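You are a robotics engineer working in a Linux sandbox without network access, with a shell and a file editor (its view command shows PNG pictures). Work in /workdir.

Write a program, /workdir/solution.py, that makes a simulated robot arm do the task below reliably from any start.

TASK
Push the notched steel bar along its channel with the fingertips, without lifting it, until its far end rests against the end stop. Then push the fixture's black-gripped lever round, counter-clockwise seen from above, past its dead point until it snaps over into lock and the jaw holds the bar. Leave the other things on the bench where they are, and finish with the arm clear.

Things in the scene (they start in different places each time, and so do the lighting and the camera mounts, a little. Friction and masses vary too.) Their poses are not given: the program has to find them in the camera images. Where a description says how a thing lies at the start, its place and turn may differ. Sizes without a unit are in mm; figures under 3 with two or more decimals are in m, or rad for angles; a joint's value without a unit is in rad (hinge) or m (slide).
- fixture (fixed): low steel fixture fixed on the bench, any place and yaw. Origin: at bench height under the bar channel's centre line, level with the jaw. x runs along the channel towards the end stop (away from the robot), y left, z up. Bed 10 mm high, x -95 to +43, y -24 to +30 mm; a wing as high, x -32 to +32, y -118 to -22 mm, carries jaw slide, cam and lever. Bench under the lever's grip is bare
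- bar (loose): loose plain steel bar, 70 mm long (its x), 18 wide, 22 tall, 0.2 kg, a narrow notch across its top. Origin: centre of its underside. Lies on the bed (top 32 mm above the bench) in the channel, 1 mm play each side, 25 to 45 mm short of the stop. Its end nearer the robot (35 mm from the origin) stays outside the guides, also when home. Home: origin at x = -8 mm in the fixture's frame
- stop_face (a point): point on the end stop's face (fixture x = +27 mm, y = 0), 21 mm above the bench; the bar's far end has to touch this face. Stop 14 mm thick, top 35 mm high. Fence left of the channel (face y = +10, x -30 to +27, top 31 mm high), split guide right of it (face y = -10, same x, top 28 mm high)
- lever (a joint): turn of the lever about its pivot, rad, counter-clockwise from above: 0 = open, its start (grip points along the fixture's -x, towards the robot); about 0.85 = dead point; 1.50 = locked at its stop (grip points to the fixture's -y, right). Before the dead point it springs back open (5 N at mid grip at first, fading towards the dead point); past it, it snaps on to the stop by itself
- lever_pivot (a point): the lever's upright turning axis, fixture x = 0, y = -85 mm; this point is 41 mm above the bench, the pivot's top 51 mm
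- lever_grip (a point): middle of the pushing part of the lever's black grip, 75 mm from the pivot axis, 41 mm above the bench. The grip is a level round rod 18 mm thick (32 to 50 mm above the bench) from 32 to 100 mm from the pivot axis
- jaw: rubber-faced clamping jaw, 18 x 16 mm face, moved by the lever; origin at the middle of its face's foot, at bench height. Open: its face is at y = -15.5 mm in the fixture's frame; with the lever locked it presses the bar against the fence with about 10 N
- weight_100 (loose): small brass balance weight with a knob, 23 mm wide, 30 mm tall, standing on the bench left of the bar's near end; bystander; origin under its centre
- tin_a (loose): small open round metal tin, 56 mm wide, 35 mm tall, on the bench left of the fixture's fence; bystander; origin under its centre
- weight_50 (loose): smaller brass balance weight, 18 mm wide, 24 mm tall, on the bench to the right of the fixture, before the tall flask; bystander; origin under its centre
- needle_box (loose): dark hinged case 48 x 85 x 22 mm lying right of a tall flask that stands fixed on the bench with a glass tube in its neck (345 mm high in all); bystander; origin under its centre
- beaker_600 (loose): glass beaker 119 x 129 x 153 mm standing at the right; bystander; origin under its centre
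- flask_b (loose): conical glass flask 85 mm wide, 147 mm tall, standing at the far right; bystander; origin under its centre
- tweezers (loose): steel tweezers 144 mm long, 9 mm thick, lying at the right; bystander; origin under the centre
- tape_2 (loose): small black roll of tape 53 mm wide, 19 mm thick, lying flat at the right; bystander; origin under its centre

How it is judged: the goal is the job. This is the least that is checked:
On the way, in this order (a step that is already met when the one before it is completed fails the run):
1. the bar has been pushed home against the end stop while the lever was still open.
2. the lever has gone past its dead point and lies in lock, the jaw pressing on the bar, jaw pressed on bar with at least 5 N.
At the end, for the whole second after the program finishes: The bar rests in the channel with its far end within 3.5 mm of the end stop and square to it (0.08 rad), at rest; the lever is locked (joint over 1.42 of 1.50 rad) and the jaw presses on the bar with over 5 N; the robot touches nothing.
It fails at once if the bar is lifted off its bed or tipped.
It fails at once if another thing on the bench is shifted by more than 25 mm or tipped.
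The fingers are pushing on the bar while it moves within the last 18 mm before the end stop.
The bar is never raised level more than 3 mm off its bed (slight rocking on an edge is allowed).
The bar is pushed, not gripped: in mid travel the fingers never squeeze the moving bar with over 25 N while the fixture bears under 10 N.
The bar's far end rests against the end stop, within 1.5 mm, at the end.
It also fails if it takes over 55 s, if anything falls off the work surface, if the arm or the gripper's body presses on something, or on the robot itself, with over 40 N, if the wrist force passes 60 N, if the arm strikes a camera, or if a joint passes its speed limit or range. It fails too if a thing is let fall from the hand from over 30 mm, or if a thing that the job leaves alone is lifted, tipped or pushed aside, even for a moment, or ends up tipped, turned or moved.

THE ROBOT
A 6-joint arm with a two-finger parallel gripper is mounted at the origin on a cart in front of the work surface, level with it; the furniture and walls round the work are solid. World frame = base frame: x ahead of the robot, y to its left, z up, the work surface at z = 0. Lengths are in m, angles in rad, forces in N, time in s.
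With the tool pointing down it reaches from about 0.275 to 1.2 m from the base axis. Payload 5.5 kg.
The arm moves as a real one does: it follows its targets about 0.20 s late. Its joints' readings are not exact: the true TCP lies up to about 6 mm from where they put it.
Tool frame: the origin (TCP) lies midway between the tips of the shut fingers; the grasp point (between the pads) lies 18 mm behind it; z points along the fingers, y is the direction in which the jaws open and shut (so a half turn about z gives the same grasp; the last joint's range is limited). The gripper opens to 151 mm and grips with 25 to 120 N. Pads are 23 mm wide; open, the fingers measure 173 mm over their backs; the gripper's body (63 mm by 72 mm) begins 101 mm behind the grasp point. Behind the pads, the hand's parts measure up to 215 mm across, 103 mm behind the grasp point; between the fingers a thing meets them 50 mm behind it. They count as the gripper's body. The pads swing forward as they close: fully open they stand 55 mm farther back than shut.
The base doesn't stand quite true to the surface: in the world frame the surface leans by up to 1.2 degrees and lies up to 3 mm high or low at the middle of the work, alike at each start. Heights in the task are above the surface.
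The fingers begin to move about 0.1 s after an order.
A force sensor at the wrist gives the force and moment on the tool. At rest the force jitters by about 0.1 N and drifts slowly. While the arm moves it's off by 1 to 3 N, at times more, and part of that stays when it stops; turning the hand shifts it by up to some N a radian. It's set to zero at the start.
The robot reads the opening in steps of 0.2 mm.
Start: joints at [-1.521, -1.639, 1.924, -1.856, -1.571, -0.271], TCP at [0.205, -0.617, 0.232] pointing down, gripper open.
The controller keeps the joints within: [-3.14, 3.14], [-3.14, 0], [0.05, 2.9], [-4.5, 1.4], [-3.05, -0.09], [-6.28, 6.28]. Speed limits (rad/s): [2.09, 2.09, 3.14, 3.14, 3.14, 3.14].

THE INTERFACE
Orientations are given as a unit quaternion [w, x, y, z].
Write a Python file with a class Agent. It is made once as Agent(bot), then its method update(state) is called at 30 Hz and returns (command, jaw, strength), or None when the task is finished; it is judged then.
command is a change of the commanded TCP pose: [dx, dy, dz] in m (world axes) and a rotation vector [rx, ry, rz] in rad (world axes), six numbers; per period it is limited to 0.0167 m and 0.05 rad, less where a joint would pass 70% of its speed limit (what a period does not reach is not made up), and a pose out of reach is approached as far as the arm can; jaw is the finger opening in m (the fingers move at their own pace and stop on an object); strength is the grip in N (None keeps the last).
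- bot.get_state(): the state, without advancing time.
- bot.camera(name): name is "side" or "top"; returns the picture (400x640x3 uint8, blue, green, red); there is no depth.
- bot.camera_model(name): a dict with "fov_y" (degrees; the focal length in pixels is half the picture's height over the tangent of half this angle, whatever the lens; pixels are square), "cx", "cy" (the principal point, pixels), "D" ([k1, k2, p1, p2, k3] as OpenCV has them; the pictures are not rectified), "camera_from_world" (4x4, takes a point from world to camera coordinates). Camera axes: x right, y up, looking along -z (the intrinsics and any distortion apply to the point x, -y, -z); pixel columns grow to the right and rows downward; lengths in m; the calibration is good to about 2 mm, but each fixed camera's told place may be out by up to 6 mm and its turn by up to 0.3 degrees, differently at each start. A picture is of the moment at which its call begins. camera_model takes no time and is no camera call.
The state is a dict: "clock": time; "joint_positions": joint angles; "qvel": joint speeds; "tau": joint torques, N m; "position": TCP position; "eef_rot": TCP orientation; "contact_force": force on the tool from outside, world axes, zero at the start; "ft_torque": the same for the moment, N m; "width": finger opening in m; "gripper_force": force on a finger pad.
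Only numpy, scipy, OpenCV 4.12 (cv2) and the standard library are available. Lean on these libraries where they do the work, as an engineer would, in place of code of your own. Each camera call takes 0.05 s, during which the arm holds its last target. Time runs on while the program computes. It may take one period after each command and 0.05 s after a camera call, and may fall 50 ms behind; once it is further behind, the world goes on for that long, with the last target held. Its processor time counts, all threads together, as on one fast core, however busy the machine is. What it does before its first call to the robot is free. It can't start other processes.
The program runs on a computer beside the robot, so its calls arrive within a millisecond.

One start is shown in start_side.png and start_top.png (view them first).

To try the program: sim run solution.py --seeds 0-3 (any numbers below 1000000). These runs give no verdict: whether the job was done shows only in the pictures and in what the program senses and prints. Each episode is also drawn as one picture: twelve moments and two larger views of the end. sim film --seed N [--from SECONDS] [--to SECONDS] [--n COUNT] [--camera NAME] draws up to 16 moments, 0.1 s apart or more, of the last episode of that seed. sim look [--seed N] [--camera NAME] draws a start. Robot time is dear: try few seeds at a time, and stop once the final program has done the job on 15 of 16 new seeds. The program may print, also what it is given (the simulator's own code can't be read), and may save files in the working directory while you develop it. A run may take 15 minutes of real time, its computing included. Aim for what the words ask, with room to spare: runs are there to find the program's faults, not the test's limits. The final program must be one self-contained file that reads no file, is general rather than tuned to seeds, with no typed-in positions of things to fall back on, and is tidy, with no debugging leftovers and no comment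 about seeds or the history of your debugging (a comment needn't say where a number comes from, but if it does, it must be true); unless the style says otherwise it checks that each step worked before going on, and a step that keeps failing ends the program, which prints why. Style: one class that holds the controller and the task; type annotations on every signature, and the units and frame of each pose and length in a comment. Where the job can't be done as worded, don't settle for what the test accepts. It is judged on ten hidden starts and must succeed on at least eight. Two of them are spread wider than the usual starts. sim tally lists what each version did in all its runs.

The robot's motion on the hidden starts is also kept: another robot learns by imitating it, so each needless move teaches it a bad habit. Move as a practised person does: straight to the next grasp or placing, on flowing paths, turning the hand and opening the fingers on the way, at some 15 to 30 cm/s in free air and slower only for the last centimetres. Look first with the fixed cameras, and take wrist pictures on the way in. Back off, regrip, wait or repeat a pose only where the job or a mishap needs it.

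View /workdir/start_side.png

View /workdir/start_top.png

```bash
cd /workdir; ls -la; sim --help; sim run --help; sim look --help; sim film --help; nproc; python3 -V
```

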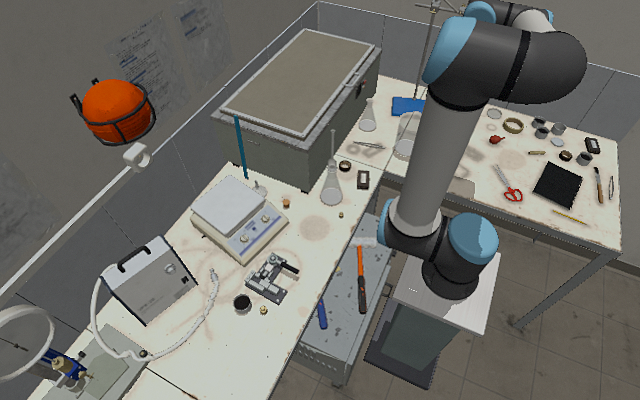

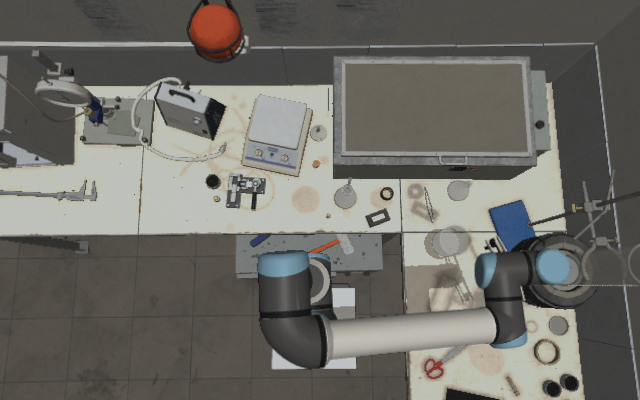

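```text
total 764
drwxr-xr-x  3 agent agent   4096 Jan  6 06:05 .
drwxr-xr-x 23 root  root    4096 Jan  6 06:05 ..
drwxr-xr-x  2 agent agent   4096 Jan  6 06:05 pics
-rw-r--r--  1 agent agent 413873 Jan  1  1970 start_side.png
-rw-r--r--  1 agent agent 350575 Jan  1  1970 start_top.png
usage: sim [-h] {run,look,film,tally} ...

positional arguments:
  {run,look,film,tally}

options:
  -h, --help            show this help message and exit
usage: sim run [-h] [--seeds SEEDS] [--film] program

positional arguments:
  program

options:
  -h, --help     show this help message and exit
  --seeds SEEDS
  --film
usage: sim look [-h] [--seed SEED] [--camera CAMERA]

options:
  -h, --help       show this help message and exit
  --seed SEED
  --camera CAMERA
usage: sim film [-h] [--seed SEED] [--from START] [--to STOP] [--n N]
                [--camera CAMERA]

options:
  -h, --help       show this help message and exit
  --seed SEED
  --from START
  --to STOP
  --n N
  --camera CAMERA
4
Python 3.13.15
```

```bash
cd /workdir; mkdir -p dev; cat > dev/cap.py <<'E'
import numpy as np, cv2, pickle, os, time
class Agent:
    def __init__(self, bot):
        s=bot.get_state()
        d={'state':s}
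        for n in ('side','top'):
            d[n]=bot.camera(n); d[n+'_m']=bot.camera_model(n)
        d['top2']=bot.camera('top'); d['side2']=bot.camera('side')
        k=len([f for f in os.listdir('/workdir/dev') if f.startswith('cap_')])
        pickle.dump(d,open(f'/workdir/dev/cap_{k}_{time.time_ns()%100000}.pk','wb'))
        print(k,s,d['side_m'],d['top_m'])
    def update(self,s): return None
E
time sim run dev/cap.py --seeds 0; ls dev pics; sim tally
python3 -c "
import cv2
a=cv2.imread('start_top.png')[150:230,190:290];b=cv2.imread('start_side.png')[240:320,220:320]
import numpy as np
cv2.imwrite('dev/z.png',np.hstack([cv2.resize(x,None,fx=8,fy=8,interpolation=cv2.INTER_CUBIC) for x in (a,b)]))"
```

View /workdir/dev/z.png

```text
seed 0: ran (1.5 s)
  peaks (forces smoothed over 0.04 s; joint_speed as a share of its limit): {'wrist_N': 0.03, 'joint_speed': 0.0}
  printed:
    0 {'clock': 0.0, 'joint_positions': array([-1.52100608, -1.63870314,  1.92421144, -1.85629767, -1.57080079,
           -0.27101582]), 'qvel': array([ 0.00051129, -0.00030939, -0.00036912, -0.00058152, -0.00068011,
           -0.00040116]), 'tau': array([-2.54021729e-01, -3.97076226e+01, -4.72688306e+01, -4.55021343e+00,
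           -7.93039036e-03,  9.25918069e-03]), 'position': array([ 0.20495271, -0.61685148,  0.23200492]), 'eef_rot': array([-1.32024982e-06,  8.10965969e-01, -5.85093324e-01, -3.91128654e-06]), 'contact_force': array([0., 0., 0.]), 'ft_torque': array([-4.38849907e-05, -6.17475840e-04,  3.73517557e-04]), 'gripper_force': 0.0, 'width': 0.15086000000000002} {'fov_y': 57.89118918415711, 'cx': 318.17297092289647, 'cy': 199.21394103797346, 'D': array([-0.05687758,  0.        ,  0.        ,  0.        ,  0.        ]), 'camera_from_world': array([[-0.90030414, -0.43513578, -0.01045551,  0.42656906],
           [ 0.34452048, -0.72708831,  0.59384192, -0.23883964],
           [-0.26600395,  0.5310362 ,  0.8045138 , -1.21159906],
           [ 0.        ,  0.        ,  0.        ,  1.        ]])} {'fov_y': 45.32773777127513, 'cx': 323.3746617009145, 'cy': 197.55682178093147, 'D': array([0.03168718, 0.        , 0.        , 0.        , 0.        ]), 'camera_from_world': array([[ 2.58346491e-03, -9.99960603e-01, -8.49228268e-03,
            -2.07632139e-02],
           [ 9.84295513e-01,  1.04382955e-03,  1.76525505e-01,
            -5.18793080e-01],
           [-1.76509685e-01, -8.81496318e-03,  9.84259431e-01,
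            -1.80815638e+00],
           [ 0.00000000e+00,  0.00000000e+00,  0.00000000e+00,
             1.00000000e+00]])}
1 run
dev:
cap.py
cap_0_89144.pk

pics:
version 1, dev/cap.py: 1 runs, on seeds 0; peak wrist force 0 N, highest fall 0 mm, largest shift of a thing to be left alone 0 mm
The program as it stands hasn't run.

real	0m14.969s
user	0m0.047s
sys	0m0.015s
```

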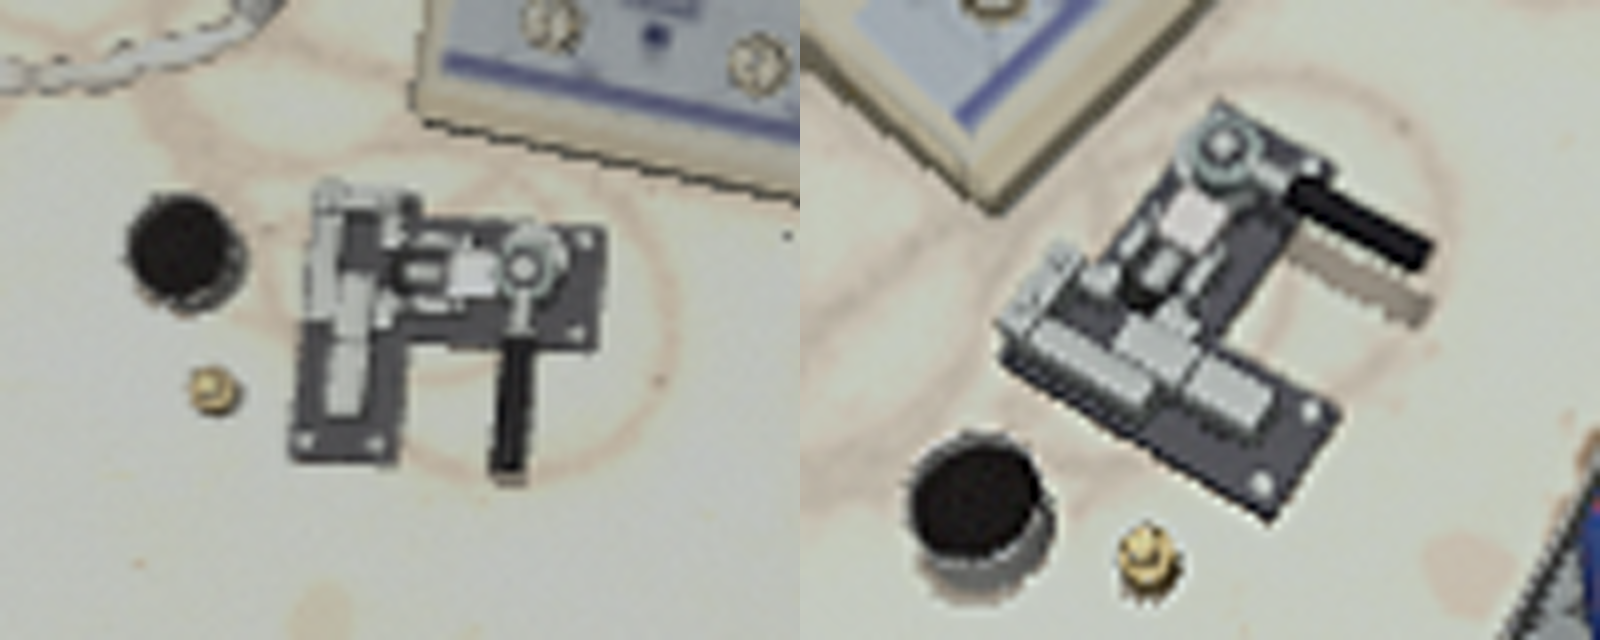

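```bash
cd /workdir; sed -i "s/print(k,s,d\['side_m'\],d\['top_m'\])/print(k)/" dev/cap.py; time sim run dev/cap.py --seeds 1-11 | grep -v peaks | tr '\n' ' '; ls dev pics; sim look --seed 1; sim look --seed 1 --camera wrist
```

```text
seed 1: ran (1.5 s)   printed:     2 seed 2: ran (1.5 s)   printed:     3 seed 3: ran (1.5 s)   printed:     1 seed 4: ran (1.5 s)   printed:     4 seed 5: ran (1.5 s)   printed:     6 seed 6: ran (1.5 s)   printed:     5 seed 7: ran (1.5 s)   printed:     8 seed 8: ran (1.5 s)   printed:     7 seed 9: ran (1.5 s)   printed:     10 seed 10: ran (1.5 s)   printed:     9 seed 11: ran (1.5 s)   printed:     11 11 run dev:
cap.py
cap_0_89144.pk
cap_10_72267.pk
cap_11_15781.pk
cap_1_46992.pk
cap_2_30998.pk
cap_3_69614.pk
cap_4_69375.pk
cap_5_56765.pk
cap_6_27120.pk
cap_7_18390.pk
cap_8_34429.pk
cap_9_53122.pk
z.png

pics:
picture: /workdir/pics/look_1.png

real	0m32.123s
user	0m0.046s
sys	0m0.018s
refused: cameras: side, top
```

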